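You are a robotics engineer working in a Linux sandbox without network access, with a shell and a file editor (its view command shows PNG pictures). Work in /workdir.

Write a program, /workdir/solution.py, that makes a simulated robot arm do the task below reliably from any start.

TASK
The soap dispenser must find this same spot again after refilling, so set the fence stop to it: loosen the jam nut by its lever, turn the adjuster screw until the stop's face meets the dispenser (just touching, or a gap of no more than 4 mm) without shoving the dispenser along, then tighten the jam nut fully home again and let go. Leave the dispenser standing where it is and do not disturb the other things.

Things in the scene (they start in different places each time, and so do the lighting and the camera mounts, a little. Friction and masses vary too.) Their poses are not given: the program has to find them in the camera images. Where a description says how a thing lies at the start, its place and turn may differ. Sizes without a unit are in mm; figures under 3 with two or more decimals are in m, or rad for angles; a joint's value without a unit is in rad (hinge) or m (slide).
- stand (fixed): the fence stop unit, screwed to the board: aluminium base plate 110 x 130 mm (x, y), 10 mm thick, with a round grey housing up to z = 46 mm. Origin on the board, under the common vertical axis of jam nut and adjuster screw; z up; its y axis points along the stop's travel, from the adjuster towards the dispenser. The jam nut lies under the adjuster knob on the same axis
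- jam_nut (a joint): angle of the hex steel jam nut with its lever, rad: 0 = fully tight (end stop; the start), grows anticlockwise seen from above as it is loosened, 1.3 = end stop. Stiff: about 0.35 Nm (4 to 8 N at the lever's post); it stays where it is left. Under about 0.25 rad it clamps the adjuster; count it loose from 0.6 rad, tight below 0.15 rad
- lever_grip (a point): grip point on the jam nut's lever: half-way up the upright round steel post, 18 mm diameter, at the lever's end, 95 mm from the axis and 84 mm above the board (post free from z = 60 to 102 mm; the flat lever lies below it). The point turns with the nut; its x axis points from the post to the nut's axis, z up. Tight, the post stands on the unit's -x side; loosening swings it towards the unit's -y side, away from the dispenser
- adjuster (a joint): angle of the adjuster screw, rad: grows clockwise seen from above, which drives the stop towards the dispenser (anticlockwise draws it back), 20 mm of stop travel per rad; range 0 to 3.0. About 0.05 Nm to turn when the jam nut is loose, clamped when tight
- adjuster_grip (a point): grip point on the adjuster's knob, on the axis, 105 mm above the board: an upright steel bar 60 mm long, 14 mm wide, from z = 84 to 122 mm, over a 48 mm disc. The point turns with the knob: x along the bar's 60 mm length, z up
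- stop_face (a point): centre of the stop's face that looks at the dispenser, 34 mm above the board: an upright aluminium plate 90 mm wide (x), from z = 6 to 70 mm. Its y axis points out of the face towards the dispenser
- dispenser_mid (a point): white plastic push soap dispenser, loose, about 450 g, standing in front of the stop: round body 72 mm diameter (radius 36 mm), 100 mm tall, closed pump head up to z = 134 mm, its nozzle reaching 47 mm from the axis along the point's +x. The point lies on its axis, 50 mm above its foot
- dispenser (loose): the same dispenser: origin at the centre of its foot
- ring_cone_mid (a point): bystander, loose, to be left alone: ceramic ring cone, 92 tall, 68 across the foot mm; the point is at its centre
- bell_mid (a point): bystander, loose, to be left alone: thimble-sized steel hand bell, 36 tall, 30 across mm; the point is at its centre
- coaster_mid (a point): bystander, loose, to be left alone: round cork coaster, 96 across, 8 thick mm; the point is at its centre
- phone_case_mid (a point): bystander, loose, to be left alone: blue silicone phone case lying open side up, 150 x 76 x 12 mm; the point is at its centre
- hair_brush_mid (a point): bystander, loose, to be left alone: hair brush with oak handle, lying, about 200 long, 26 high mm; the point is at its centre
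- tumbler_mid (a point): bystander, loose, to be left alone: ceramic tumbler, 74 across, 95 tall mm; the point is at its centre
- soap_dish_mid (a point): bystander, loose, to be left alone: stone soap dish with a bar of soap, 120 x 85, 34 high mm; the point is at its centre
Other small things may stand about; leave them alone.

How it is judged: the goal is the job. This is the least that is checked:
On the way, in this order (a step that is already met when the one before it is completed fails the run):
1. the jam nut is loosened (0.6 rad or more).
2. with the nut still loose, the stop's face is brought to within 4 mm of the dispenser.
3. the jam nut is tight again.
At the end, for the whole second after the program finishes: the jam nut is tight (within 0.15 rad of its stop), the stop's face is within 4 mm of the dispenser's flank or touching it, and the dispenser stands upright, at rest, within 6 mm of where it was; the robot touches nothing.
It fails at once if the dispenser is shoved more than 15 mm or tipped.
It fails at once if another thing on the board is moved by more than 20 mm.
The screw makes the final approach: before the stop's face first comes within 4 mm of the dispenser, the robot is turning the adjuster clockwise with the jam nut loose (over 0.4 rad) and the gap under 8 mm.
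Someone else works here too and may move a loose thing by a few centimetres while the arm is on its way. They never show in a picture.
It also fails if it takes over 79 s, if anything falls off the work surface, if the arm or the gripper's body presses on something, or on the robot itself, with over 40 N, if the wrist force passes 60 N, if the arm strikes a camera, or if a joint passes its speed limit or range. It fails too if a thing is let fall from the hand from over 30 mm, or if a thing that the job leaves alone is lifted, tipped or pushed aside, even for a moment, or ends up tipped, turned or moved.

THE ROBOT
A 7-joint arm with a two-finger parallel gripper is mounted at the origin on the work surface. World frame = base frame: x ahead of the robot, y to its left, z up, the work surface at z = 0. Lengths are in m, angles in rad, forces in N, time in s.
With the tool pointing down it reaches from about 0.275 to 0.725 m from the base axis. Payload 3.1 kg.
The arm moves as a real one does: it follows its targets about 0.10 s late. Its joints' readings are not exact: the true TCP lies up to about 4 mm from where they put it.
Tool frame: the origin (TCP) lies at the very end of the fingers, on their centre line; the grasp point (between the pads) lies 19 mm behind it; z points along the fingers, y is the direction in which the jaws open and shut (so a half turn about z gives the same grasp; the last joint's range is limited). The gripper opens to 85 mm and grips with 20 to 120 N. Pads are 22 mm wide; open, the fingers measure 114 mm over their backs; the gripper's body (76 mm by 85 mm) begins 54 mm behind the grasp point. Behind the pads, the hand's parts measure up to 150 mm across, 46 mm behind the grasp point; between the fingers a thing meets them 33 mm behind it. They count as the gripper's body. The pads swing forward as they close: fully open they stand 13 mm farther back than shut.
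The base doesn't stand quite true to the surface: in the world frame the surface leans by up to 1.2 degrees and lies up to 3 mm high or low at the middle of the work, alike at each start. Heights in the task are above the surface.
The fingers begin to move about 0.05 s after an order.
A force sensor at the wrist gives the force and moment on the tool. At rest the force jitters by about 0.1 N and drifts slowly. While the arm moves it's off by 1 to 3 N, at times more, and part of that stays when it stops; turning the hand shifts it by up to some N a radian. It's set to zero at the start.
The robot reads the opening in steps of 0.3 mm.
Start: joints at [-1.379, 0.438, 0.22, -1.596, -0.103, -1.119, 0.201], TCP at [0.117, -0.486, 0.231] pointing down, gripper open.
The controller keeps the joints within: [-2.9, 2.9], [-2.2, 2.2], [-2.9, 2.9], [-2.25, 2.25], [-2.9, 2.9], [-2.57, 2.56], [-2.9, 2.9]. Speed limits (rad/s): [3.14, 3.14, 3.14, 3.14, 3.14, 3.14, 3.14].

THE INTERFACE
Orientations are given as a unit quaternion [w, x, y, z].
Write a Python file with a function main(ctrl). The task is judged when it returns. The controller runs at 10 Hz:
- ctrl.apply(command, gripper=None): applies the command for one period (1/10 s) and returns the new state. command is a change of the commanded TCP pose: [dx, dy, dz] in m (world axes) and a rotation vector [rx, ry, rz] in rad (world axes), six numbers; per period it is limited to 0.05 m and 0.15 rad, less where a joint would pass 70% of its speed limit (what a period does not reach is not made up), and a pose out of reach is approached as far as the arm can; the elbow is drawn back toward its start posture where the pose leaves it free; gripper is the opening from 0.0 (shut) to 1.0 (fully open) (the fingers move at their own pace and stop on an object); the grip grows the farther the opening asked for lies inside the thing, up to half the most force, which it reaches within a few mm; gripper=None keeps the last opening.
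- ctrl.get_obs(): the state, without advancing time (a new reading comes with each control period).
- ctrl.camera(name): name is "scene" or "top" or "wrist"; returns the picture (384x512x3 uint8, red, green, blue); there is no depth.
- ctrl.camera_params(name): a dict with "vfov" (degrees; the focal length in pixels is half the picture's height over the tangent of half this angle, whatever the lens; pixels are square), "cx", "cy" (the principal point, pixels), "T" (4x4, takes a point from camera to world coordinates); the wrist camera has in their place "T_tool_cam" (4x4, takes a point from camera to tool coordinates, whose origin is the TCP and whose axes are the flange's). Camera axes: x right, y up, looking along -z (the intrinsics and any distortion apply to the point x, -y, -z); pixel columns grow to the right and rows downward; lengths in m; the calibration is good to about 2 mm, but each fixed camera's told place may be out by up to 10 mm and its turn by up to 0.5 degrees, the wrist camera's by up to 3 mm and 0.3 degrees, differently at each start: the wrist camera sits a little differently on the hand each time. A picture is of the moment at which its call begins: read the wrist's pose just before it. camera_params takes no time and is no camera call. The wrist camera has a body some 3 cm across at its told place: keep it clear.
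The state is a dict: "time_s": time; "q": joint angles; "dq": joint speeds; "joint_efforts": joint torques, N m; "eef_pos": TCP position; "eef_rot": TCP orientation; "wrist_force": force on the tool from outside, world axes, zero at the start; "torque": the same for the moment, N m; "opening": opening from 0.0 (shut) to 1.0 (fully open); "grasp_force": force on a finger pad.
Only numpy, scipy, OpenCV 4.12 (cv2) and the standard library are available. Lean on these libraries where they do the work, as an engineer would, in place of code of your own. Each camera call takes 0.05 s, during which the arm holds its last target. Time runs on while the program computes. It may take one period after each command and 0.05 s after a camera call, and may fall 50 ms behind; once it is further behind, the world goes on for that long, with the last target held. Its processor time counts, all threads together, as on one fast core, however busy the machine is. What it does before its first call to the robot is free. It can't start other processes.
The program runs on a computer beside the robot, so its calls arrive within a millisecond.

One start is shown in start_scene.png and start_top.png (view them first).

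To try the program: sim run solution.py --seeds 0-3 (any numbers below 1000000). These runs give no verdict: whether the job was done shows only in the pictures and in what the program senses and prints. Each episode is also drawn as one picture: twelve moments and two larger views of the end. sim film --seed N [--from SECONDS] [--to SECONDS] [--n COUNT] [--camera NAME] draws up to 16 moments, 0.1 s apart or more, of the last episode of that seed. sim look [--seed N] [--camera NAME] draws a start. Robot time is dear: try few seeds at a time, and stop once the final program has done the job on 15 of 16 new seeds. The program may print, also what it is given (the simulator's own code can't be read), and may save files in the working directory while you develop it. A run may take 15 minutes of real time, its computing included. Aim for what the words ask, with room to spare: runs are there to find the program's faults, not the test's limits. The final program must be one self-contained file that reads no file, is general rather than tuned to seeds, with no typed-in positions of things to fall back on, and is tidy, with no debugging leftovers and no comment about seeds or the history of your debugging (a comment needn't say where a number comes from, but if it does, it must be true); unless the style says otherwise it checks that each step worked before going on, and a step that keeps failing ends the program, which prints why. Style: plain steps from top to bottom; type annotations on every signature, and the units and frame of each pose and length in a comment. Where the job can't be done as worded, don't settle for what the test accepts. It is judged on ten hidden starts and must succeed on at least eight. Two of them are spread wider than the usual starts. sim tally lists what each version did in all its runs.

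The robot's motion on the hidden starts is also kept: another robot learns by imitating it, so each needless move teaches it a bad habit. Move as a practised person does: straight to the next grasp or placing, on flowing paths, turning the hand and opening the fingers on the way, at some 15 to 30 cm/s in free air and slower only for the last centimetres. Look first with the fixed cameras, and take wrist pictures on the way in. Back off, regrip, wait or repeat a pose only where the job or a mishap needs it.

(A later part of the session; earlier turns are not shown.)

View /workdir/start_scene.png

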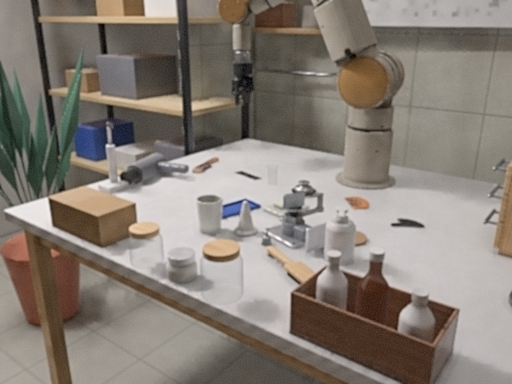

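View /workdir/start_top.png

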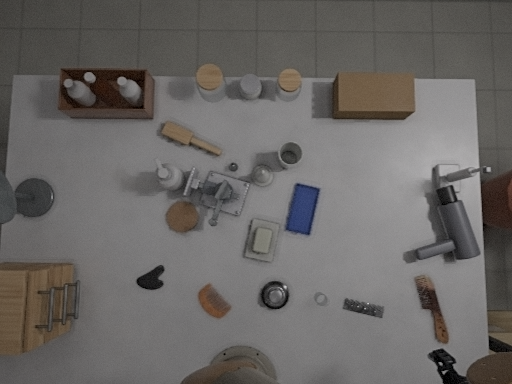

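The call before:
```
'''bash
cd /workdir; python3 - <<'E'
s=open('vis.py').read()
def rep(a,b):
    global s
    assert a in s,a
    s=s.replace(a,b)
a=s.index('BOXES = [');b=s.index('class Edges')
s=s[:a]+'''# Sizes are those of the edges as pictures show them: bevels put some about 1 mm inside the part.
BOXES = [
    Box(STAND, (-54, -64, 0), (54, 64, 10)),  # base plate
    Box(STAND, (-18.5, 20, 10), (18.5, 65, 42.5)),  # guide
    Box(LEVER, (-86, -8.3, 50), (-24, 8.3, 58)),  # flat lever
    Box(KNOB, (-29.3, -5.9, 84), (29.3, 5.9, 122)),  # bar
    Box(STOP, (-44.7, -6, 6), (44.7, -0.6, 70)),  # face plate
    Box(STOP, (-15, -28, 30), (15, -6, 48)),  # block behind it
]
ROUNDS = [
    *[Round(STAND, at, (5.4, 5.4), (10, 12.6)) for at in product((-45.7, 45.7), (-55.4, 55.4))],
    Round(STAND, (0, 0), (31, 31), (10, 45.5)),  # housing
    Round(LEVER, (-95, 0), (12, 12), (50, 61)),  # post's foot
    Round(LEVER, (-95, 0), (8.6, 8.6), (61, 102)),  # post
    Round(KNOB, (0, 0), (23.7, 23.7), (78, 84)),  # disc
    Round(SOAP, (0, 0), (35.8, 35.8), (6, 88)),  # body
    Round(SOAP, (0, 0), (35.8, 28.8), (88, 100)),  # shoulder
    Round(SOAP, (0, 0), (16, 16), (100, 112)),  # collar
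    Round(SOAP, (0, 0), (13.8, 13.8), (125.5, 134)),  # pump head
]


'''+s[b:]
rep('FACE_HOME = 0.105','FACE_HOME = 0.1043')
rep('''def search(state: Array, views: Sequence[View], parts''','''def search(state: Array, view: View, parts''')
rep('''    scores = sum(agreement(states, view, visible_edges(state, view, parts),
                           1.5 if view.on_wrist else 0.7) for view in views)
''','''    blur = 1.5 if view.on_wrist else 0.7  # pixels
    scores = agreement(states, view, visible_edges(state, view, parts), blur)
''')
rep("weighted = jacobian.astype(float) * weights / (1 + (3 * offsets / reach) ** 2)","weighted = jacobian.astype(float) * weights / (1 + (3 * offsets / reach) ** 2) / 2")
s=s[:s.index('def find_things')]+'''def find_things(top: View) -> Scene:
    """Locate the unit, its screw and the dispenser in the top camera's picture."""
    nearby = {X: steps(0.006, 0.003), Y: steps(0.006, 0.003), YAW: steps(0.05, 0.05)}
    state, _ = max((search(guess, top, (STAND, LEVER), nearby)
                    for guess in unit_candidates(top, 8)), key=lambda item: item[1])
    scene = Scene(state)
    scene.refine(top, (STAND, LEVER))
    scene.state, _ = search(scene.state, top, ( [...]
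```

View /workdir/m.png

```text
seed 0: ran (21.07 s, 0.42 s of it while the program computed)
  peaks (forces smoothed over 0.04 s; joint_speed as a share of its limit): {'wrist_N': 41.67, 'joint_speed': 0.42}
  printed:
    soap [  7.73533799 177.06128316] screw 1.988599123380656 gap -3.010699312169428
    audit soap [  7.75232135 180.86057296] gap 0.7656349530711717
    audit soap [  7.53013698 181.57859618] gap 1.4819210373683624
    Done: gap 1.5 mm, jam nut at 0.00 rad.
    tag 63800 t 19.7167
seed 1: ran (20.56 s, 0.41 s of it while the program computed)
  peaks (forces smoothed over 0.04 s; joint_speed as a share of its limit): {'wrist_N': 34.47, 'joint_speed': 0.41}
  printed:
    soap [ -3.9144817  168.04255961] screw 1.551585951098936 gap -3.2891594085557134
    audit soap [ -4.30490376 171.74800889] gap 0.4574545010840141
    audit soap [ -4.26623882 170.18125517] gap -1.084859489850907
    Done: gap -1.1 mm, jam nut at 0.00 rad.
    tag 40691 t 19.2083
seed 2: ran (22.39 s, 0.49 s of it while the program computed)
  peaks (forces smoothed over 0.04 s; joint_speed as a share of its limit): {'wrist_N': 3.6, 'joint_speed': 0.64}
  printed:
    Trying again: the wrist camera does not find the fence unit.
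    soap [  5.45402949 221.35489745] screw 2.2770587739157717 gap 35.51372197267688
    audit soap [ 44.58354508 216.45650359] gap 30.61887261227908
    audit soap [ 51.12275673 173.88155693] gap -11.899014377586107
    Trying again: the wrist camera does not find the fence unit.
    soap [ 51.5332932 173.9396327] screw 1.9194779559752593 gap -4.74992642250173
    audit soap [ 39.78211062 167.67119179] gap -10.915894695025983
    audit soap [ 49.28771112 155.5164282 ] gap -23.018196549404166
    Gave up: the wrist camera does not find the fence unit.
    soap [ 49.39375654 155.55803724] screw 2.049308447514528 gap -25.728131705742953
    audit soap [ 36.51029532 166.41745564] gap -14.973925202297497
    audit soap [ 52.79011518 153.48846433] gap -28.045580384967995
    tag 90815 t 21.0417
3 run
0.46 [-595.2 -292.9  223.2] -1.695 err [-2.4 -1.5 -0.1] F [-0.4  0.1 -0.5] Mz 0.002 op 79.5 gf 0 q7 0.20
0.56 [-594.2 -292.8  224.6] -1.685 err [-8.7 -5.9  0.8] F [-0.7 -0.2  0.7] Mz 0.006 op 66.0 gf 0 q7 0.19
0.66 [-586.4 -287.4  225.2] -1.659 err [-13.   -8.1   0.8] F [-0.4 -0.4 -0.7] Mz 0.010 op 51.5 gf 0 q7 0.18
0.76 [-574.4 -279.6  226.2] -1.618 err [-18.1 -10.8   0.8] F [-0.7  0.2 -1.2] Mz -0.007 op 44.1 gf 0 q7 0.17
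0.86 [-557.  -268.8  227.2] -1.559 err [-22.3 -13.5   0.9] F [-1.3  0.  -0.9] Mz 0.004 op 44.1 gf 0 q7 0.14
0.96 [-535.  -255.5  228.5] -1.486 err [-23.5 -14.7   1.2] F [ 0.6 -0.4 -0.7] Mz 0.003 op 44.1 gf 0 q7 0.12
1.06 [-511.6 -241.2  229.8] -1.407 err [-23.3 -14.8   1.6] F [-1.2 -0.   0.6] Mz -0.011 op 44.1 gf 0 q7 0.10
1.16 [-488.3 -226.9  230.9] -1.329 err [-23.3 -14.9   2. ] F [-1.2 -0.  -1.2] Mz -0.004 op 44.1 gf 0 q7 0.08
1.26 [-465.2 -212.6  231.7] -1.250 err [-23.3 -15.1   2.2] F [ 0.3  1.  -0.3] Mz -0.000 op 44.1 gf 0 q7 0.06
1.36 [-442.  -198.3  232.3] -1.171 err [-23.3 -15.2   2.5] F [0.6 0.1 0.4] Mz 0.005 op 44.1 gf 0 q7 0.05
1.46 [-418.8 -184.1  232.7] -1.093 err [-23.4 -15.4   2.7] F [ 1.1  1.1 -0.8] Mz 0.006 op 44.1 gf 0 q7 0.04
1.56 [-395.6 -169.8  232.9] -1.014 err [-23.4 -15.5   3. ] F [-0.4  0.6  0.1] Mz 0.006 op 44.1 gf 0 q7 0.03
1.66 [-372.4 -155.5  232.9] -0.936 err [-23.4 -15.7   3.3] F [ 0.2  1.6 -0.7] Mz 0.015 op 44.1 gf 0 q7 0.02
1.76 [-349.1 -141.1  232.5] -0.858 err [-23.3 -15.7   3.6] F [-0.8  0.5 -0. ] Mz 0.003 op 44.1 gf 0 q7 0.02
1.86 [-325.5 -126.2  231.7] -0.780 err [-22.9 -15.3   3.8] F [0.2 1.  2.3] Mz -0.003 op 44.1 gf 0 q7 0.02
1.96 [-301.9 -111.2  230.4] -0.704 err [-22.5 -14.6   4.2] F [ 0.4  0.6 -0.6] Mz 0.004 op 44.1 gf 0 q7 0.01
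2.06 [-278.6  -97.6  230.7] -0.625 err [-22.4 -15.4   6.6] F [-0.6  1.   0.3] Mz 0.015 op 44.1 gf 0 q7 0.01
2.16 [-256.4  -82.9  228.7] -0.546 err [-23.2 -15.    7.6] F [ 1.3  0.8 -0.5] Mz 0.011 op 44.1 gf 0 q7 0.01
2.26 [-235.4  -67.5  224.5] -0.468 err [-25.2 -13.9   7.4] F [ 1.3  1.2 -0.1] Mz 0.019 op 44.1 gf 0 q7 0.01
2.36 [-212.3  -53.7  220.5] -0.390 err [-24.9 -14.3   8.7] F [0.2 0.7 0.8] Mz 0.015 op 44.1 gf 0 q7 0.01
2.46 [-189.5  -40.1  215. ] -0.313 err [-24.4 -14.5  10.7] F [0.1 0.6 0.2] Mz 0.028 op 44.1 gf 0 q7 0.01
2.56 [-167.2  -26.6  207.2] -0.238 err [-23.6 -14.3  13.5] F [ 0.7  1.6 -0.6] Mz 0.004 op 44.1 gf 0 q7 0.01
2.76 [-143.8  -14.1  194.5] -0.158 err [-20.4  -9.3  16.7] F [-3.6 -0.8  3.3] Mz 0.004 op 44.1 gf 0 q7 0.01
2.86 [-125.4   -9.9  180.6] -0.105 err [-16.1 -10.7  21.9] F [1.6 0.7 0.1] Mz 0.016 op 44.1 gf 0 q7 0.00
3.01 [-110.2   -0.8  157.3] -0.049 err [-8.8 -4.5 18.7] F [-1.9  0.8  1.5] Mz -0.004 op 44.1 gf 0 q7 0.00
3.11 [-101.5    0.9  140.8] -0.025 err [-3.8 -3.8 20.7] F [ 0.3  0.6 -0.7] Mz 0.016 op 44.1 gf 0 q7 0.01
3.26 [-96.9   1.5 120.4] -0.013 err [-0.7 -3.4 16.3] F [0.2 0.5 0.9] Mz 0.007 op 44.1 gf 0 q7 0.02
3.36 [-94.5   1.1 107.2] -0.008 err [ 1.1 -3.5 16.1] F [-0.5  1.3 -0.5] Mz 0.016 op 44.1 gf 0 q7 0.02
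3.46 [-94.8   1.1  93.7] -0.006 err [ 0.5 -3.3 12.8] F [0.1 0.8 0. ] Mz 0.018 op 44.1 gf 0 q7 0.03
3.56 [-95.2   1.2  83. ] -0.004 err [ 0.1 -3.   9.3] F [ 0.1  0.7 -0.6] Mz 0.021 op 44.1 gf 0 q7 0.03
3.66 [-96.4   1.7  75.1] -0.004 err [-1.2 -2.4  5.8] F [ 0.2  0.8 -0.9] Mz 0.016 op 44.1 gf 0 q7 0.03
3.76 [-98.1   1.9  70.3] -0.002 err [-2.9 -2.1  2.4] F [ 0.4  1.  -0.9] Mz 0.027 op 44.1 gf 0 q7 0.03
3.86 [-97.6   1.   69.2] 0.000 err [-2.4 -2.9  1.3] F [ 0.4  0.8 -0.3] Mz 0.010 op 38.2 gf 0 q7 0.02
3.96 [-96.3   1.   69.6] -0.001 err [-1.1 -3.   1.8] F [ 0.2  1.  -0.1] Mz 0.013 op 23.4 gf 0 q7 0.01
4.06 [-96.2  -1.2  70.1] -0.003 err [-1.  -5.1  2.3] F [ -0.8 -10.4  -0.2] Mz 0.019 op 16.6 gf 63 q7 0.00
4.16 [-96.2  -1.3  70.1] -0.000 err [-1.  -4.1  2.3] F [-0.1 -7.5 -2.1] Mz -0.032 op 16.6 gf 63 q7 -0.01
4.26 [-96.2  -1.4  70. ] 0.014 err [-1.1 -1.1  2.2] F [-4.1 -0.   7.6] Mz -0.346 op 16.6 gf 64 q7 -0.03
4.36 [-96.2  -3.1  70. ] 0.049 err [-1.3  2.5  2.1] F [-7.7 -3.  11.2] Mz -0.711 op 16.6 gf 64 q7 -0.07
4.46 [-95.9  -8.4  70. ] 0.103 err [-1.7  4.5  2. ] F [-5.6 -3.4  8.2] Mz -0.690 op 16.6 gf 64 q7 -0.13
4.56 [-95.1 -15.8  70. ] 0.181 err [-2.5  5.9  2. ] F [-4.9 -4.2  7.3] Mz -0.734 op 16.6 gf 64 q7 -0.21
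4.66 [-93.4 -24.5  70. ] 0.272 err [-3.4  5.8  1.9] F [-4.5 -4.6  6.7] Mz -0.679 op 16.6 gf 64 q7 -0.31
4.76 [-90.8 -33.3  70. ] 0.365 err [-4.1  5.4  1.9] F [-4.7 -4.6  7. ] Mz -0.667 op 16.6 gf 64 q7 -0.40
4.86 [-87.4 -41.8  70. ] 0.459 err [-4.8  5.   1.8] F [-4.2 -4.   6.6] Mz -0.653 op 16.6 gf 64 q7 -0.50
4.96 [-83.2 -49.9  70. ] 0.552 err [-5.5  4.4  1.8] F [-5.5 -5.2  6.1] Mz -0.648 op 16.6 gf 64 q7 -0.59
5.06 [-78.4 -57.5  70. ] 0.641 err [-5.2  3.   1.7] F [-4.8 -4.4  6.8] Mz -0.577 op 16.6 gf 64 q7 -0.68
5.16 [-73.9 -63.4  70. ] 0.715 err [-4.1  1.2  1.6] F [-3.9 -5.1  7.2] Mz -0.518 op 16.6 gf 64 q7 -0.76
5.26 [-70.5 -67.3  70. ] 0.768 err [-2.8 -0.3  1.5] F [-3.1 -3.7  6.2] Mz -0.496 op 16.6 gf 64 q7 -0.81
5.36 [-68.3 -69.5  70. ] 0.800 err [-1.3 -1.6  1.5] F [-4.4 -5.9  5.2] Mz -0.484 op 16.6 gf 64 q7 -0.85
5.46 [-66.5 -70.6  69.7] 0.818 err [ 0.6 -2.7  1.2] F [ 0.2  0.8 -0.2] Mz 0.015 op 22.4 gf 0 q7 -0.87
5.56 [-67.  -70.6  70. ] 0.819 err [ 0.  -2.7 -1.4] F [0.6 0.7 0. ] Mz 0.015 op 37.2 gf 0 q7 -0.88
5.66 [-68.9 -69.4  71.3] 0.822 err [-2.1 -2.1 -9. ] F [ 0.2  1.  -0.9] Mz 0.034 op 44.1 gf 0 q7 -0.90
5.76 [-69.9 -68.4  79.7] 0.835 err [ -4.1  -3.4 -15.1] F [ 0.1  1.8 -1.5] Mz 0.008 op 44.1 gf 0 q7 -0.92
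5.86 [-69.4 -67.9  95.8] 0.877 err [ -6.1  -8.6 -18.3] F [-0.7 -0.7 -0.6] Mz 0.006 op 44.1 gf 0 q7 -0.97
5.96 [-64.  -59.  115.4] 0.973 err [ -4.5  -8.1 -17.3] F [-0.5  1.4 -0.7] Mz 0.001 op 44.1 gf 0 q7 -1.05
6.06 [-59.4 -50.7 134.2] 1.094 err [ -3.9  -8.2 -13.1] F [-0.1  0.2  1.4] Mz 0.003 op 44.1 gf 0 q7 -1.16
6.16 [-55.4 -42.3 148.9] 1.222 err [ -3.9  -8.  -10.4] F [ 0.6  1.1 -0.3] Mz 0.017 op 44.1 gf 0 q7 -1.27
6.26 [-51.7 -34.1 160.6] 1.351 err [-4.2 -7.8 -9. ] F [0.1 1.6 0.8] Mz 0.012 op 44.1 gf 0 q7 -1.38
6.36 [-47.8 -26.1 170.7] 1.479 err [-4.4 -7.6 -7.9] F [-0.3  1.6 -0.3] Mz 0.000 op 44.1 gf 0 q7 -1.49
6.46 [-43.8 -18.4 179.5] 1.608 err [-4.6 -7.5 -6.9] F [-0.5  1.  -0.5] Mz 0.009 op 44.1 gf 0 q7 -1.61
6.56 [-40.  -11.5 187.2] 1.735 err [-5.  -7.9 -5.9] F [-0.5  1.5  0.3] Mz 0.008 op 44.1 gf 0 q7 -1.72
6.66 [-36.3  -5.3 193.8] 1.862 err [-5.5 -8.5 -5. ] F [-1.2  0.5 -0.2] Mz 0.005 op 44.1 gf 0 q7 -1.83
6.76 [-32.5   0.5 199.2] 1.988 err [-6.1 -9.  -3.9] F [-0.4  0.7  0.6] Mz 0.001 op 44.1 gf 0 q7 -1.94
6.86 [-28.5   6.8 203.3] 2.114 err [-6.7 -8.  -2.7] F [-0.1  1.5 -0.1] Mz 0.010 op 44.1 gf 0 q7 -2.05
7.01 [-23.3  13.2 206.7] 2.256 err [-6.4 -5.5  0.3] F [-1.5  0.6 -0.3] Mz 0.004 op 44.1 gf 0 q7 -2.18
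7.11 [-18.2  14.8 209. ] 2.373 err [-6.8 -5.1  7.4] F [-0.8  2.1  1.6] Mz 0.009 op 44.1 gf 0 q7 -2.28
7.26 [-12.9  15.7 203. ] 2.511 err [-7.3 -0.6 18.1] F [-2.2  0.6  1.9] Mz 0.002 op 44.1 gf 0 q7 -2.40
7.41 [ -6.7  11.6 185.7] 2.608 err [-4.2  0.4 21.4] F [-2.1 -0.4  2. ] Mz -0.001 op 44.1 gf 0 q7 -2.48
7.51 [ -0.9   8.3 168.9] 2.648 err [ 0.2  0.8 23.2] F [-0.4  0.2  0.6] Mz 0.004 op 44.1 gf 0 q7 -2.52
7.61 [ -1.4   3.8 149.1] 2.663 err [-1.  -1.3 19.4] F [-1.   0.6 -1.1] Mz -0.002 op 44.1 gf 0 q7 -2.53
7.71 [ -0.7   1.7 133. ] 2.670 err [-0.7 -2.1 16.5] F [-0.5  0.3 -0.1] Mz -0.002 op 44.1 gf 0 q7 -2.54
7.81 [  0.2   0.5 119.8] 2.674 err [-0.  -2.7 13.5] F [-0.6  0.9  0.5] Mz -0.007 op 44.1 gf 0 q7 -2.54
7.91 [ -0.2   0.3 108.6] 2.677 err [-0.5 -2.6  9.7] F [-0.9  0.5 -0.1] Mz 0.005 op 44.1 gf 0 q7 -2.54
8.01 [ -0.8   0.5 100.6] 2.679 err [-1.1 -2.4  6.1] F [-0.9  1.1  0.1] Mz -0.005 op 44.1 gf 0 q7 -2.55
8.11 [-2.2  0.2 95.6] 2.683 err [-2.5 -2.7  2.6] F [-0.6  0.8 -0.3] Mz -0.009 op 44.1 gf 0 q7 -2.55
8.21 [-2.3  0.1 94.1] 2.684 err [-2.6 -2.8  1.1] F [-0.8  1.  -0.6] Mz -0.006 op 38.2 gf 0 q7 -2.56
8.31 [-0.9 -0.  94.8] 2.682 err [-1.2 -2.9  1.7] F [-0.7  0.8  0.3] Mz 0.005 op 23.4 gf 0 q7 -2.57
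8.41 [-0.7 -0.5 95.2] 2.681 err [-1.  -3.3  2.1] F [-1.   1.   0.4] Mz 0.135 op 13.0 gf 60 q7 -2.58
8.51 [-0.7 -0.4 95.1] 2.677 err [-1.  -3.3  2.1] F [-2.8  0.5  7.4] Mz 0.038 op 13.0 gf 61 q7 -2.58
8.61 [-0.7 -0.4 95.1] 2.663 err [-1.  -3.3  2. ] F [-2.7  1.1  6.9] Mz 0.065 op 13.0 gf 61 q7 -2.58
8.71 [-0.6 -0.4 95.1] 2.623 err [-0.9 -3.2  1.9] F [-2.4  0.4  5.9] Mz 0.078 op 13.0 gf 61 q7 -2.55
8.81 [-0.6 -0.3 95.1] 2.560 err [-0.9 -3.1  1.9] F [-1.6  0.4  5.6] Mz 0.056 op 13.0 gf 61 q7 -2.50
8.91 [-0.5 -0.2 95.1] 2.475 err [-0.8 -3.   1.8] F [-2.3  0.5  4. ] Mz 0.067 op 13.0 gf 61 q7 -2.44
9.01 [-0.4 -0.  95.1] 2.379 err [-0.7 -2.9  1.8] F [-1.6  0.3  3.4] Mz 0.063 op 13.0 gf 61 q7 -2.36
9.11 [-0.3  0.1 95.1] 2.282 err [-0.6 -2.8  1.7] F [-1.2 -0.2  3.8] Mz 0.079 op 13.0 gf 61 q7 -2.28
9.21 [-0.2  0.2 95. ] 2.183 err [-0.5 -2.7  1.7] F [-0.4  0.1  4. ] Mz 0.075 op 13.0 gf 61 q7 -2.20
9.31 [-0.   0.2 95. ] 2.087 err [-0.4 -2.6  1.7] F [0.2 0.1 2.9] Mz 0.096 op 13.0 gf 61 q7 -2.12
9.41 [ 0.1  0.3 95. ] 1.996 err [-0.2 -2.6  1.6] F [0.3 0.2 2.5] Mz 0.083 op 13.0 gf 60 q7 -2.05
9.51 [ 0.2  0.4 95. ] 1.915 err [-0.1 -2.5  1.6] F [ 0.1 -0.1  2.8] Mz 0.080 op 13.0 gf 60 q7 -1.98
9.61 [ 0.3  0.4 95. ] 1.843 err [ 0.  -2.5  1.6] F [0.  0.2 3.4] Mz 0.074 op 13.0 gf 60 q7 -1.92
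9.71 [ 0.4  0.4 95. ] 1.781 err [ 0.1 -2.4  1.6] F [0.2 0.1 3.9] Mz 0.073 op 13.0 gf 61 q7 -1.87
9.81 [ 0.5  0.4 95. ] 1.729 err [ 0.2 -2.4  1.5] F [-0.1 -0.4  4.3] Mz 0.084 op 13.0 gf 61 q7 -1.82
9.91 [ 0.6  0.4 95. ] 1.686 err [ 0.3 -2.4  1.5] F [-0.6  0.1  3.9] Mz 0.063 op 13.0 gf 61 q7 -1.79
10.01 [ 0.7  0.5 95. ] 1.652 err [ 0.4 -2.4  1.5] F [-0.4  0.1  4. ] Mz 0.069 op 13.0 gf 61 q7 -1.76
10.11 [ 0.7  0.4 95. ] 1.628 err [ 0.4 -2.4  1.4] F [-0.4  0.6  4.3] Mz 0.081 op 13.0 gf 61 q7 -1.74
10.21 [ 0.7  0.4 95. ] 1.613 err [ 0.4 -2.4  1.4] F [0.  0.9 3.9] Mz 0.088 op 13.0 gf 60 q7 -1.72
10.31 [ 0.5  0.6 94.7] 1.607 err [ 0.2 -2.3  1.1] F [-0.4  0.9 -0.4] Mz 0.003 op 18.9 gf 0 q7 -1.72
10.41 [ 0.3  0.5 94.9] 1.605 err [-0.  -2.4  1.4] F [-0.3  1.   0.4] Mz 0.008 op 33.6 gf 0 q7 -1.72
10.51 [-0.6  0.7 94.8] 1.605 err [-0.9 -2.2 -1.8] F [ 0.2  0.8 -0. ] Mz -0.001 op 43.8 gf 0 q7 -1.72
10.61 [-3.4  1.2 95.4] 1.605 err [ -3.7  -1.6 -10. ] F [-0.3  0.8 -1.8] Mz 0.002 op 44.1 gf 0 q7 -1.72
10.71 [ -2.8   2.5 104.9] 1.607 err [ -2.9  -0.3 -15.3] F [-0.4  0.9 -0.4] Mz -0.003 op 44.1 gf 0 q7 -1.72
10.81 [ -1.2   2.  122.6] 1.607 err [ -0.9  -0.3 -18. ] F [-0.7  1.9 -0.8] Mz 0.006 op 44.1 gf 0 q7 -1.72
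10.91 [ -1.5   0.8 143.6] 1.603 err [  1.2   0.9 -18.5] F [0.3 1.6 0.3] Mz 0.014 op 44.1 gf 0 q7 -1.72
11.01 [ -3.4  -2.3 164.7] 1.590 err [  9.5   8.5 -12. ] F [-0.1  1.6  0.8] Mz 0.013 op 44.1 gf 0 q7 -1.72
11.21 [-13.4 -14.2 179.4] 1.537 err [14.4 12.3  2. ] F [ 2.   3.1 -0. ] Mz 0.012 op 44.1 gf 0 q7 -1.71
11.31 [-28.  -28.8 178. ] 1.476 err [14.2 13.   6.6] F [0.1 2.7 1.4] Mz 0.007 op 44.1 gf 0 q7 -1.69
11.41 [-44.8 -47.6 171.8] 1.407 err [ 9.7  7.3 12.4] F [ 0.1  0.3 -1.3] Mz 0.002 op 44.1 gf 0 q7 -1.67
11.51 [-55.8 -61.5 163. ] 1.354 err [ 6.1  1.2 22.2] F [-0.6 -0.6  1.2] Mz 0.011 op 44.1 gf 0 q7 -1.65
11.61 [-62.8 -68.9 145.1] 1.322 err [ 1.4 -3.7 23.1] F [-1.9  0.5 -0.2] Mz 0.006 op 44.1 gf 0 q7 -1.64
11.71 [-65.5 -69.8 125.5] 1.310 err [-0.7 -3.9 19.7] F [-0.8  0.2 -0.8] Mz 0.005 op 44.1 gf 0 q7 -1.63
11.81 [-65.8 -69.  108.9] 1.305 err [-0.8 -2.9 16.4] F [-0.2  1.4 -0.4] Mz 0.020 op 44.1 gf 0 q7 -1.63
11.91 [-65.9 -69.6  95.8] 1.305 err [-0.8 -3.4 13.6] F [-0.5  1.5  0.5] Mz 0.009 op 44.1 gf 0 q7 -1.62
12.01 [-65.9 -69.9  85. ] 1.306 err [-0.8 -3.7 10.2] F [ 0.3  0.  -0.4] Mz 0.022 op 44.1 gf 0 q7 -1.62
12.11 [-66.3 -69.8  76.9] 1.307 err [-1.3 -3.7  6.6] F [-0.2  1.1 -0.9] Mz 0.010 op 44.1 gf 0 q7 -1.62
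12.21 [-66.6 -70.   72.5] 1.308 err [-1.6 -3.8  3.6] F [-0.1  1.4  0. ] Mz 0.010 op 44.1 gf 0 q7 -1.61
12.31 [-66.8 -70.4  71.2] 1.308 err [-1.8 -4.2  2.3] F [-0.1  1.2 -0.2] Mz 0.023 op 38.2 gf 0 q7 -1.61
12.41 [-66.5 -70.2  71.1] 1.309 err [-1.5 -4.   2.2] F [-0.5  0.8  0.5] Mz -0.000 op 23.4 gf 0 q7 -1.61
12.51 [-66.1 -69.7  71. ] 1.311 err [-1.1 -3.5  2.1] F [-1.6  0.3  6.8] Mz -0.060 op 16.6 gf 61 q7 -1.61
12.61 [-66.1 -69.7  70.9] 1.307 err [-0.1 -4.5  2. ] F [-1.8  0.3 14.2] Mz 0.019 op 16.6 gf 62 q7 -1.60
12.71 [-66.2 -69.8  70.8] 1.293 err [ 2.2 -6.9  1.7] F [-0.4  1.8 25.2] Mz 0.313 op 16.6 gf 64 q7 -1.59
12.81 [-67.6 -68.5  70.6] 1.257 err [ 4.5 -9.7  1.3] F [ 2.1  6.2 35.1] Mz 0.648 op 16.6 gf 65 q7 -1.56
12.91 [-71.5 -64.1  70.7] 1.196 err [  5.1 -11.5   0.9] F [ 2.8  5.7 32.3] Mz 0.636 op 16.6 gf 65 q7 -1.51
13.01 [-76.5 -57.8  70.7] 1.114 err [  5.  -12.9   0.7] F [ 1.9  4.  28.5] Mz 0.577 op 16.6 gf 64 q7 -1.43
13.11 [-81.6 -50.   70.8] 1.020 err [  4.1 -13.2   0.4] F [ 2.5  4.5 24.1] Mz 0.490 op 16.6 gf 63 q7 -1.35
13.21 [-85.9 -41.7  70.9] 0.925 err [  3.2 -13.3   0.2] F [ 2.7  2.8 21.3] Mz 0.457 op 16.6 gf 63 q7 -1.26
13.31 [-89.3 -33.2  70.9] 0.830 err [  2.1 -13.    0. ] F [ 3.   2.4 17.4] Mz 0.436 op 16.6 gf 63 q7 -1.17
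13.41 [-91.8 -25.1  70.9] 0.743 err [  1.1 -11.9  -0.1] F [ 1.7  0.8 14.3] Mz 0.407 op 16.6 gf 62 q7 -1.09
13.51 [-93.3 -18.1  71. ] 0.669 err [  0.4 -10.8  -0.2] F [ 1.8  0.2 12.8] Mz 0.385 op 16.6 gf 62 q7 -1.02
13.61 [-94.1 -12.4  71. ] 0.608 err [-0.  -9.6 -0.4] F [ 2.1 -1.1 10.9] Mz 0.422 op 16.6 gf 62 q7 -0.96
13.71 [-94.5  -7.9  71. ] 0.562 err [-0.3 -8.5 -0.4] F [ 2.  -1.   9.2] Mz 0.413 op 16.6 gf 62 q7 -0.91
13.81 [-94.6  -4.8  71. ] 0.529 err [-0.4 -7.3 -0.5] F [ 2.4 -1.9  8.2] Mz 0.419 op 16.6 gf 62 q7 -0.87
13.91 [-94.7  -2.9  71. ] 0.507 err [-0.5 -6.8 -0.6] F [ 2.8 -1.4  7. ] Mz 0.470 op 16.6 gf 62 q7 -0.85
14.01 [-94.7  -1.8  71.1] 0.490 err [-0.6 -7.1 -0.6] F [ 4.5 -2.5  2.9] Mz 0.600 op 16.6 gf 61 q7 -0.83
14.11 [-94.6  -1.7  71.2] 0.474 err [-0.8 -8.4 -0.5] F [ 6.4 -9.9 -6.6] Mz 0.935 op 16.6 gf 60 q7 -0.81
14.21 [-95.5   0.2  71. ] 0.452 err [-1.6 -6.6 -0.7] F [0.4 0.4 1.1] Mz 0.011 op 22.4 gf 0 q7 -0.79
14.31 [-96.    2.7  70.9] 0.453 err [-2.1 -4.1 -3.7] F [-0.3  0.9 -0.5] Mz 0.010 op 37.2 gf 0 q7 -0.78
14.41 [-94.9   4.3  75.3] 0.457 err [-1.  -2.4 -8. ] F [ 0.5  1.5 -0.8] Mz 0.022 op 44.1 gf 0 q7 -0.78
14.51 [-96.3   6.   85.1] 0.459 err [ -2.4  -0.8 -12.8] F [ 0.8  1.7 -1.3] Mz 0.021 op 44.1 gf 0 q7 -0.77
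14.61 [-97.6   6.3 100.2] 0.459 err [ -3.7  -0.4 -16.2] F [ 0.3  1.1 -0.5] Mz 0.005 op 44.1 gf 0 q7 -0.77
14.71 [-96.5   5.8 118.8] 0.459 err [ -2.5  -0.9 -13.6] F [0.4 1.2 0.4] Mz 0.016 op 44.1 gf 0 q7 -0.76
14.81 [-96.    5.6 135.1] 0.459 err [ -2.   -1.1 -10.4] F [ 0.3  0.8 -0.1] Mz 0.002 op 44.1 gf 0 q7 -0.76
14.91 [-96.1   5.6 148. ] 0.459 err [-2.1 -1.1 -7.7] F [0.1 0.7 0.6] Mz 0.023 op 44.1 gf 0 q7 -0.75
15.01 [-95.8   5.3 157.9] 0.459 err [-1.7 -1.4 -5.1] F [-0.1  0.4  0.6] Mz 0.020 op 44.1 gf 0 q7 -0.75
15.11 [-95.2   4.7 164.9] 0.458 err [-1.2 -2.  -2.5] F [-0.1  0.4  0.4] Mz 0.015 op 44.1 gf 0 q7 -0.75
15.21 [-95.2   4.4 168.7] 0.457 err [-1.1 -2.4 -0.1] F [-0.1  0.8 -0.2] Mz 0.004 op 44.1 gf 0 q7 -0.74
15.36 [-95.6   4.4 170.2] 0.457 err [-1.6 -2.5 -1.5] F [ 0.3  0.8 -0.5] Mz 0.023 op 44.1 gf 0 q7 -0.74
15.46 [-96.2   4.8 173.3] 0.452 err [-2.8 -4.8 -6.5] F [-0.2  0.4 -1. ] Mz 0.017 op 44.1 gf 0 q7 -0.73
15.56 [-95.2   6.6 182. ] 0.430 err [ -4.8 -13.2  -7.6] F [-0.1 -0.3 -0.1] Mz 0.016 op 44.1 gf 0 q7 -0.70
15.66 [-91.7  15.3 192. ] 0.383 err [ -6.5 -22.9  -4.5] F [-0.5  0.2  0.1] Mz 0.005 op 44.1 gf 0 q7 -0.64
15.76 [-85.2  33.6 199. ] 0.322 err [ -5.8 -25.4  -0.7] F [ 0.6  1.2 -0.7] Mz 0.014 op 44.1 gf 0 q7 -0.54
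15.86 [-79.2  54.6 202.1] 0.251 err [ -4.9 -22.7   1.5] F [-0.4  1.4  0.1] Mz 0.010 op 44.1 gf 0 q7 -0.42
15.96 [-74.   73.3 203.1] 0.186 err [ -4.2 -19.4   2.5] F [0.1 1.  0.4] Mz 0.013 op 44.1 gf 0 q7 -0.32
16.06 [-69.2  88.6 204.2] 0.129 err [ -3.  -16.7   4. ] F [-0.2  0.2 -1.1] Mz 0.021 op 44.1 gf 0 q7 -0.23
16.16 [-65.3 100.9 205.1] 0.083 err [ -1.8 -14.2   5.4] F [0.4 2.  0.3] Mz 0.013 op 44.1 gf 0 q7 -0.16
16.26 [-62.6 110.1 205.4] 0.046 err [ -1.1 -12.    6.2] F [0.7 1.4 0.2] Mz 0.021 op 44.1 gf 0 q7 -0.10
16.36 [-61.4 116.1 204.9] 0.017 err [ -1.1 -10.3   6.1] F [ 0.2  1.2 -0.2] Mz 0.008 op 44.1 gf 0 q7 -0.06
16.46 [-60.5 120.  204.5] 0.000 err [-0.6 -7.7  5.8] F [ 0.3  0.8 -0.1] Mz -0.004 op 44.1 gf 0 q7 -0.04
16.66 [-59.9 123.7 202.2] -0.003 err [-0.2 -3.6  2.2] F [-0.   0.5 -0.3] Mz 0.018 op 44.1 gf 0 q7 -0.02
16.76 [-58.2 126.1 202.2] 0.023 err [0.6 0.3 1. ] F [0.6 1.5 0.3] Mz 0.001 op 44.1 gf 0 q7 -0.04
16.86 [-57.9 125.7 201.3] 0.067 err [-0.4  2.4 -0.8] F [ 0.4  0.9 -0.5] Mz 0.013 op 44.1 gf 0 q7 -0.08
16.96 [-56.5 122.9 201.6] 0.135 err [-0.8  3.2 -1.3] F [0.4 0.7 0.7] Mz 0.020 op 44.1 gf 0 q7 -0.14
17.06 [-54.2 119.1 202.5] 0.229 err [-1.   4.1 -0.8] F [-0.3  1.1 -0.3] Mz 0.006 op 44.1 gf 0 q7 -0.23
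17.16 [-51.7 114.5 203. ] 0.345 err [-1.2  4.5 -0.6] F [0.8 1.5 0.1] Mz -0.000 op 44.1 gf 0 q7 -0.34
17.26 [-49.3 109.3 203.1] 0.471 err [-1.5  4.5 -0.6] F [-0.6  0.5 -0.6] Mz 0.017 op 44.1 gf 0 q7 -0.46
17.36 [-46.8 104.  203. ] 0.601 err [-1.7  4.3 -0.6] F [-0.   0.3 -0.9] Mz 0.023 op 44.1 gf 0 q7 -0.59
17.46 [-44.5  98.8 202.7] 0.730 err [-2.1  4.3 -0.8] F [0.3 0.8 0.5] Mz 0.027 op 44.1 gf 0 q7 -0.72
17.56 [-42.4  93.8 202.3] 0.860 err [-2.7  4.4 -1. ] F [ 0.4  1.6 -0.7] Mz 0.014 op 44.1 gf 0 q7 -0.84
17.66 [-40.4  88.7 202.1] 0.990 err [-3.4  4.4 -1. ] F [-0.5  1.5 -0.2] Mz 0.024 op 44.1 gf 0 q7 -0.97
17.76 [-38.5  83.6 202. ] 1.120 err [-4.3  4.5 -0.7] F [-0.4  1.3 -0. ] Mz 0.009 op 44.1 gf 0 q7 -1.10
17.86 [-35.6  78.3 202.7] 1.250 err [-4.   4.4  0.3] F [0.9 0.9 0.6] Mz 0.025 op 44.1 gf 0 q7 -1.22
17.96 [-32.3  73.  203.7] 1.380 err [-3.5  4.2  1.7] F [-0.   1.4 -0.4] Mz 0.007 op 44.1 gf 0 q7 -1.35
18.06 [-29.6  67.8 203.5] 1.509 err [-3.5  4.2  1.9] F [0.4 1.6 0.1] Mz -0.004 op 44.1 gf 0 q7 -1.48
18.16 [-26.9  62.7 203. ] 1.639 err [-3.5  4.2  1.8] F [-0.4  1.2 -0. ] Mz 0.003 op 44.1 gf 0 q7 -1.61
18.26 [-24.3  57.6 202.5] 1.767 err [-3.4  3.9  1.7] F [0.3 1.  0.4] Mz 0.008 op 44.1 gf 0 q7 -1.73
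18.36 [-21.7  52.7 202.1] 1.887 err [-3.2  3.4  1.7] F [-0.4  0.9 -0. ] Mz 0.021 op 44.1 gf 0 q7 -1.85
18.46 [-19.5  48.3 201.6] 1.996 err [-3.   2.9  1.6] F [-0.7  0.7  0.2] Mz 0.019 op 44.1 gf 0 q7 -1.96
18.56 [-17.5  44.5 201.2] 2.091 err [-2.7  2.4  1.5] F [-1.1  0.7  0. ] Mz 0.011 op 44.1 gf 0 q7 -2.05
18.66 [-15.8  41.2 200.9] 2.174 err [-2.5  1.9  1.5] F [-0.6  0.6 -0.1] Mz 0.007 op 44.1 gf 0 q7 -2.14
18.76 [-14.3  38.4 200.6] 2.244 err [-2.2  1.4  1.4] F [-0.6  0.8  0.4] Mz -0.005 op 44.1 gf 0 q7 -2.21
18.86 [-13.1  36.2 200.3] 2.301 err [-2.   1.   1.3] F [-0.7  0.9  0.4] Mz 0.008 op 44.1 gf 0 q7 -2.26
18.96 [-12.2  34.4 200.1] 2.345 err [-1.7  0.5  1.3] F [-0.4  0.6 -0.2] Mz -0.000 op 44.1 gf 0 q7 -2.31
19.06 [-11.2  33.7 200. ] 2.377 err [-1.2  0.6  1.2] F [-1.   0.8 -0.4] Mz 0.000 op 44.1 gf 0 q7 -2.34
19.16 [-10.   32.9 200.1] 2.396 err [-0.1  0.   1.4] F [-0.9  1.2 -0.2] Mz 0.007 op 44.1 gf 0 q7 -2.37
0 0.00 [ 562.4    6.6    1.3   -2.8   -3.8  337.6   -1.1    0.     0.  1000.     0.     0.     0.     0.     0.     0.    -0.1    0.4    2.8    0.9   -0.3    0.1] gap 859.7 [0.36, 0.46, 0.22, 0.19, 0.0]
0 0.00 [562.5   7.2   2.5  -8.7  -4.4 344.6  -1.7 460.1  -8.6 172.2   0.    0.    0.    0.    0.    0.   -0.4   0.5   2.9   0.4  -0.5   1.2] gap 22.7 [0.36, 0.43, 0.44, 0.53, 0.43]
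1 2.56 [569.   -0.9   0.   -5.3  -2.3 353.4  -1.5 460.8  -8.6 172.2   0.    0.4  -0.7  -0.6  -0.    2.9   0.    0.1  -0.2  -0.3  -0.    1.6] gap 22.7 [0.54, 0.54, 0.55, 0.65, 0.3]
1 2.56 [569.   -0.7  -0.5  -5.5  -1.2 356.6  -2.6 458.6  -8.6 172.2   0.    0.5  -0.9  -0.9  -0.3   3.7  -0.1   0.2  -0.3  -0.3  -0.6   1.6] gap 22.7 [0.54, 0.54, 0.56, 0.68, 0.34]
2 2.86 [568.8  -0.6  -1.   -6.4  -0.7 359.1  -2.7 459.9  -8.6 172.2  -0.    0.5  -1.   -0.9  -0.3   4.4  -0.1   0.2  -0.5  -0.5  -1.3   3.2] gap 22.7 [0.59, 0.59, 0.69, 0.76, 0.14]
3 3.11 [568.6  -0.9  -1.2  -6.7   0.1 360.   -2.8 460.3  -8.6 172.2  -0.1   0.5  -1.1  -0.6   0.1   4.7   0.1  -0.   -0.6  -0.6  -0.4   1.9] gap 22.7 [0.62, 0.56, 0.75, 0.76, 0.24]
4 6.86 [569.   -1.3  -0.9 -10.2  -0.7 359.9 813.6 521.5  -8.6 172.2   0.5   0.4  -1.   -1.4   3.2   5.6   0.1  -0.4   1.2  -1.3   1.8   0. ] gap 21.5 [0.47, 0.49, 0.31, 0.29, 0.23]
4 6.86 [569.1  -1.5  -0.7 -10.4   0.5 359.9 812.7 533.4  -4.1 167.5   0.3   0.1  -1.1  -0.8   3.2   5.7  -0.1  -0.6   1.2  -0.5   1.    0.3] gap 16.6 [0.5, 0.55, 0.27, 0.29, 0.62]
5 7.11 [569.2  -1.6  -0.5 -10.5   0.7 359.9 812.8 541.   -3.9 167.9   0.2  -0.1  -1.1  -0.8   3.3   5.7  -0.   -0.7   1.1  -0.7   1.   -0.1] gap 16.8 [0.5, 0.58, 0.32, 0.28, 0.53]
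6 7.26 [569.3  -1.6  -0.4 -10.6   0.9 359.9 813.  545.   -3.9 168.    0.1  -0.2  -1.1  -0.7   3.3   5.7   0.   -0.6   0.8  -0.3   0.6  -0.1] gap 16.8 [0.49, 0.52, 0.38, 0.33, 0.54]
7 11.01 [ 569.3   -1.8   -0.4  -10.9    1.3  359.5  813.1 1553.9   -3.9  168.     0.1   -0.3   -1.1   -0.7    3.6    6.    -0.    -0.5   -0.2   -1.1    2.1    0.1] gap -3.4 [0.61, 0.29, 0.58, 0.24, 0.3]
9 15.21 [ 569.2   -1.9   -0.6  -10.8    1.6  359.7    2.8 1551.6   -3.9  168.     0.2   -0.2   -1.2   -1.     3.7    5.9    0.4    0.1   -1.8   -1.5    0.1    0.7] gap -3.3 [0.63, 0.61, 0.58, 0.72, 0.39]
10 16.46 [ 569.1   -1.8   -0.7  -10.9    1.9  360.3    2.3 1550.    -3.9  168.     0.2   -0.2   -1.2   -1.3    3.6    5.4   -0.4   -0.    -0.2   -1.9   -0.3    0.2] gap -3.3 [0.57, 0.63, 0.52, 0.65, 0.3]
10 16.46 [ 569.1   -1.8   -0.7  -11.5    2.2  360.6    2.3 1549.5   -4.3  171.7    0.    -0.3   -1.3   -1.3    3.3    5.    -0.7    0.2   -0.6   -1.8   -1.5   -0.3] gap 0.5 [0.57, 0.63, 0.52, 0.67, 0.51]
11 19.16 [ 569.2   -1.8   -0.7  -11.7    3.   360.6    2.8 1548.9   -4.3  171.7   -0.1   -0.6   -1.4   -0.6    3.2    5.1   -0.1   -1.2   -0.4    0.3    0.5    1.5] gap 0.5 [0.51, 0.6, 0.63, 0.33, 0.35]
11 19.16 [ 569.3   -1.9   -0.7  -11.7    3.4  360.7    2.9 1548.3   -4.3  170.2   -0.2   -0.8   -1.5   -0.2    3.     5.2   -0.2   -1.1   -0.6   -0.1    0.1    1.4] gap -1.1 [0.5, 0.6, 0.65, 0.34, 0.49]
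```

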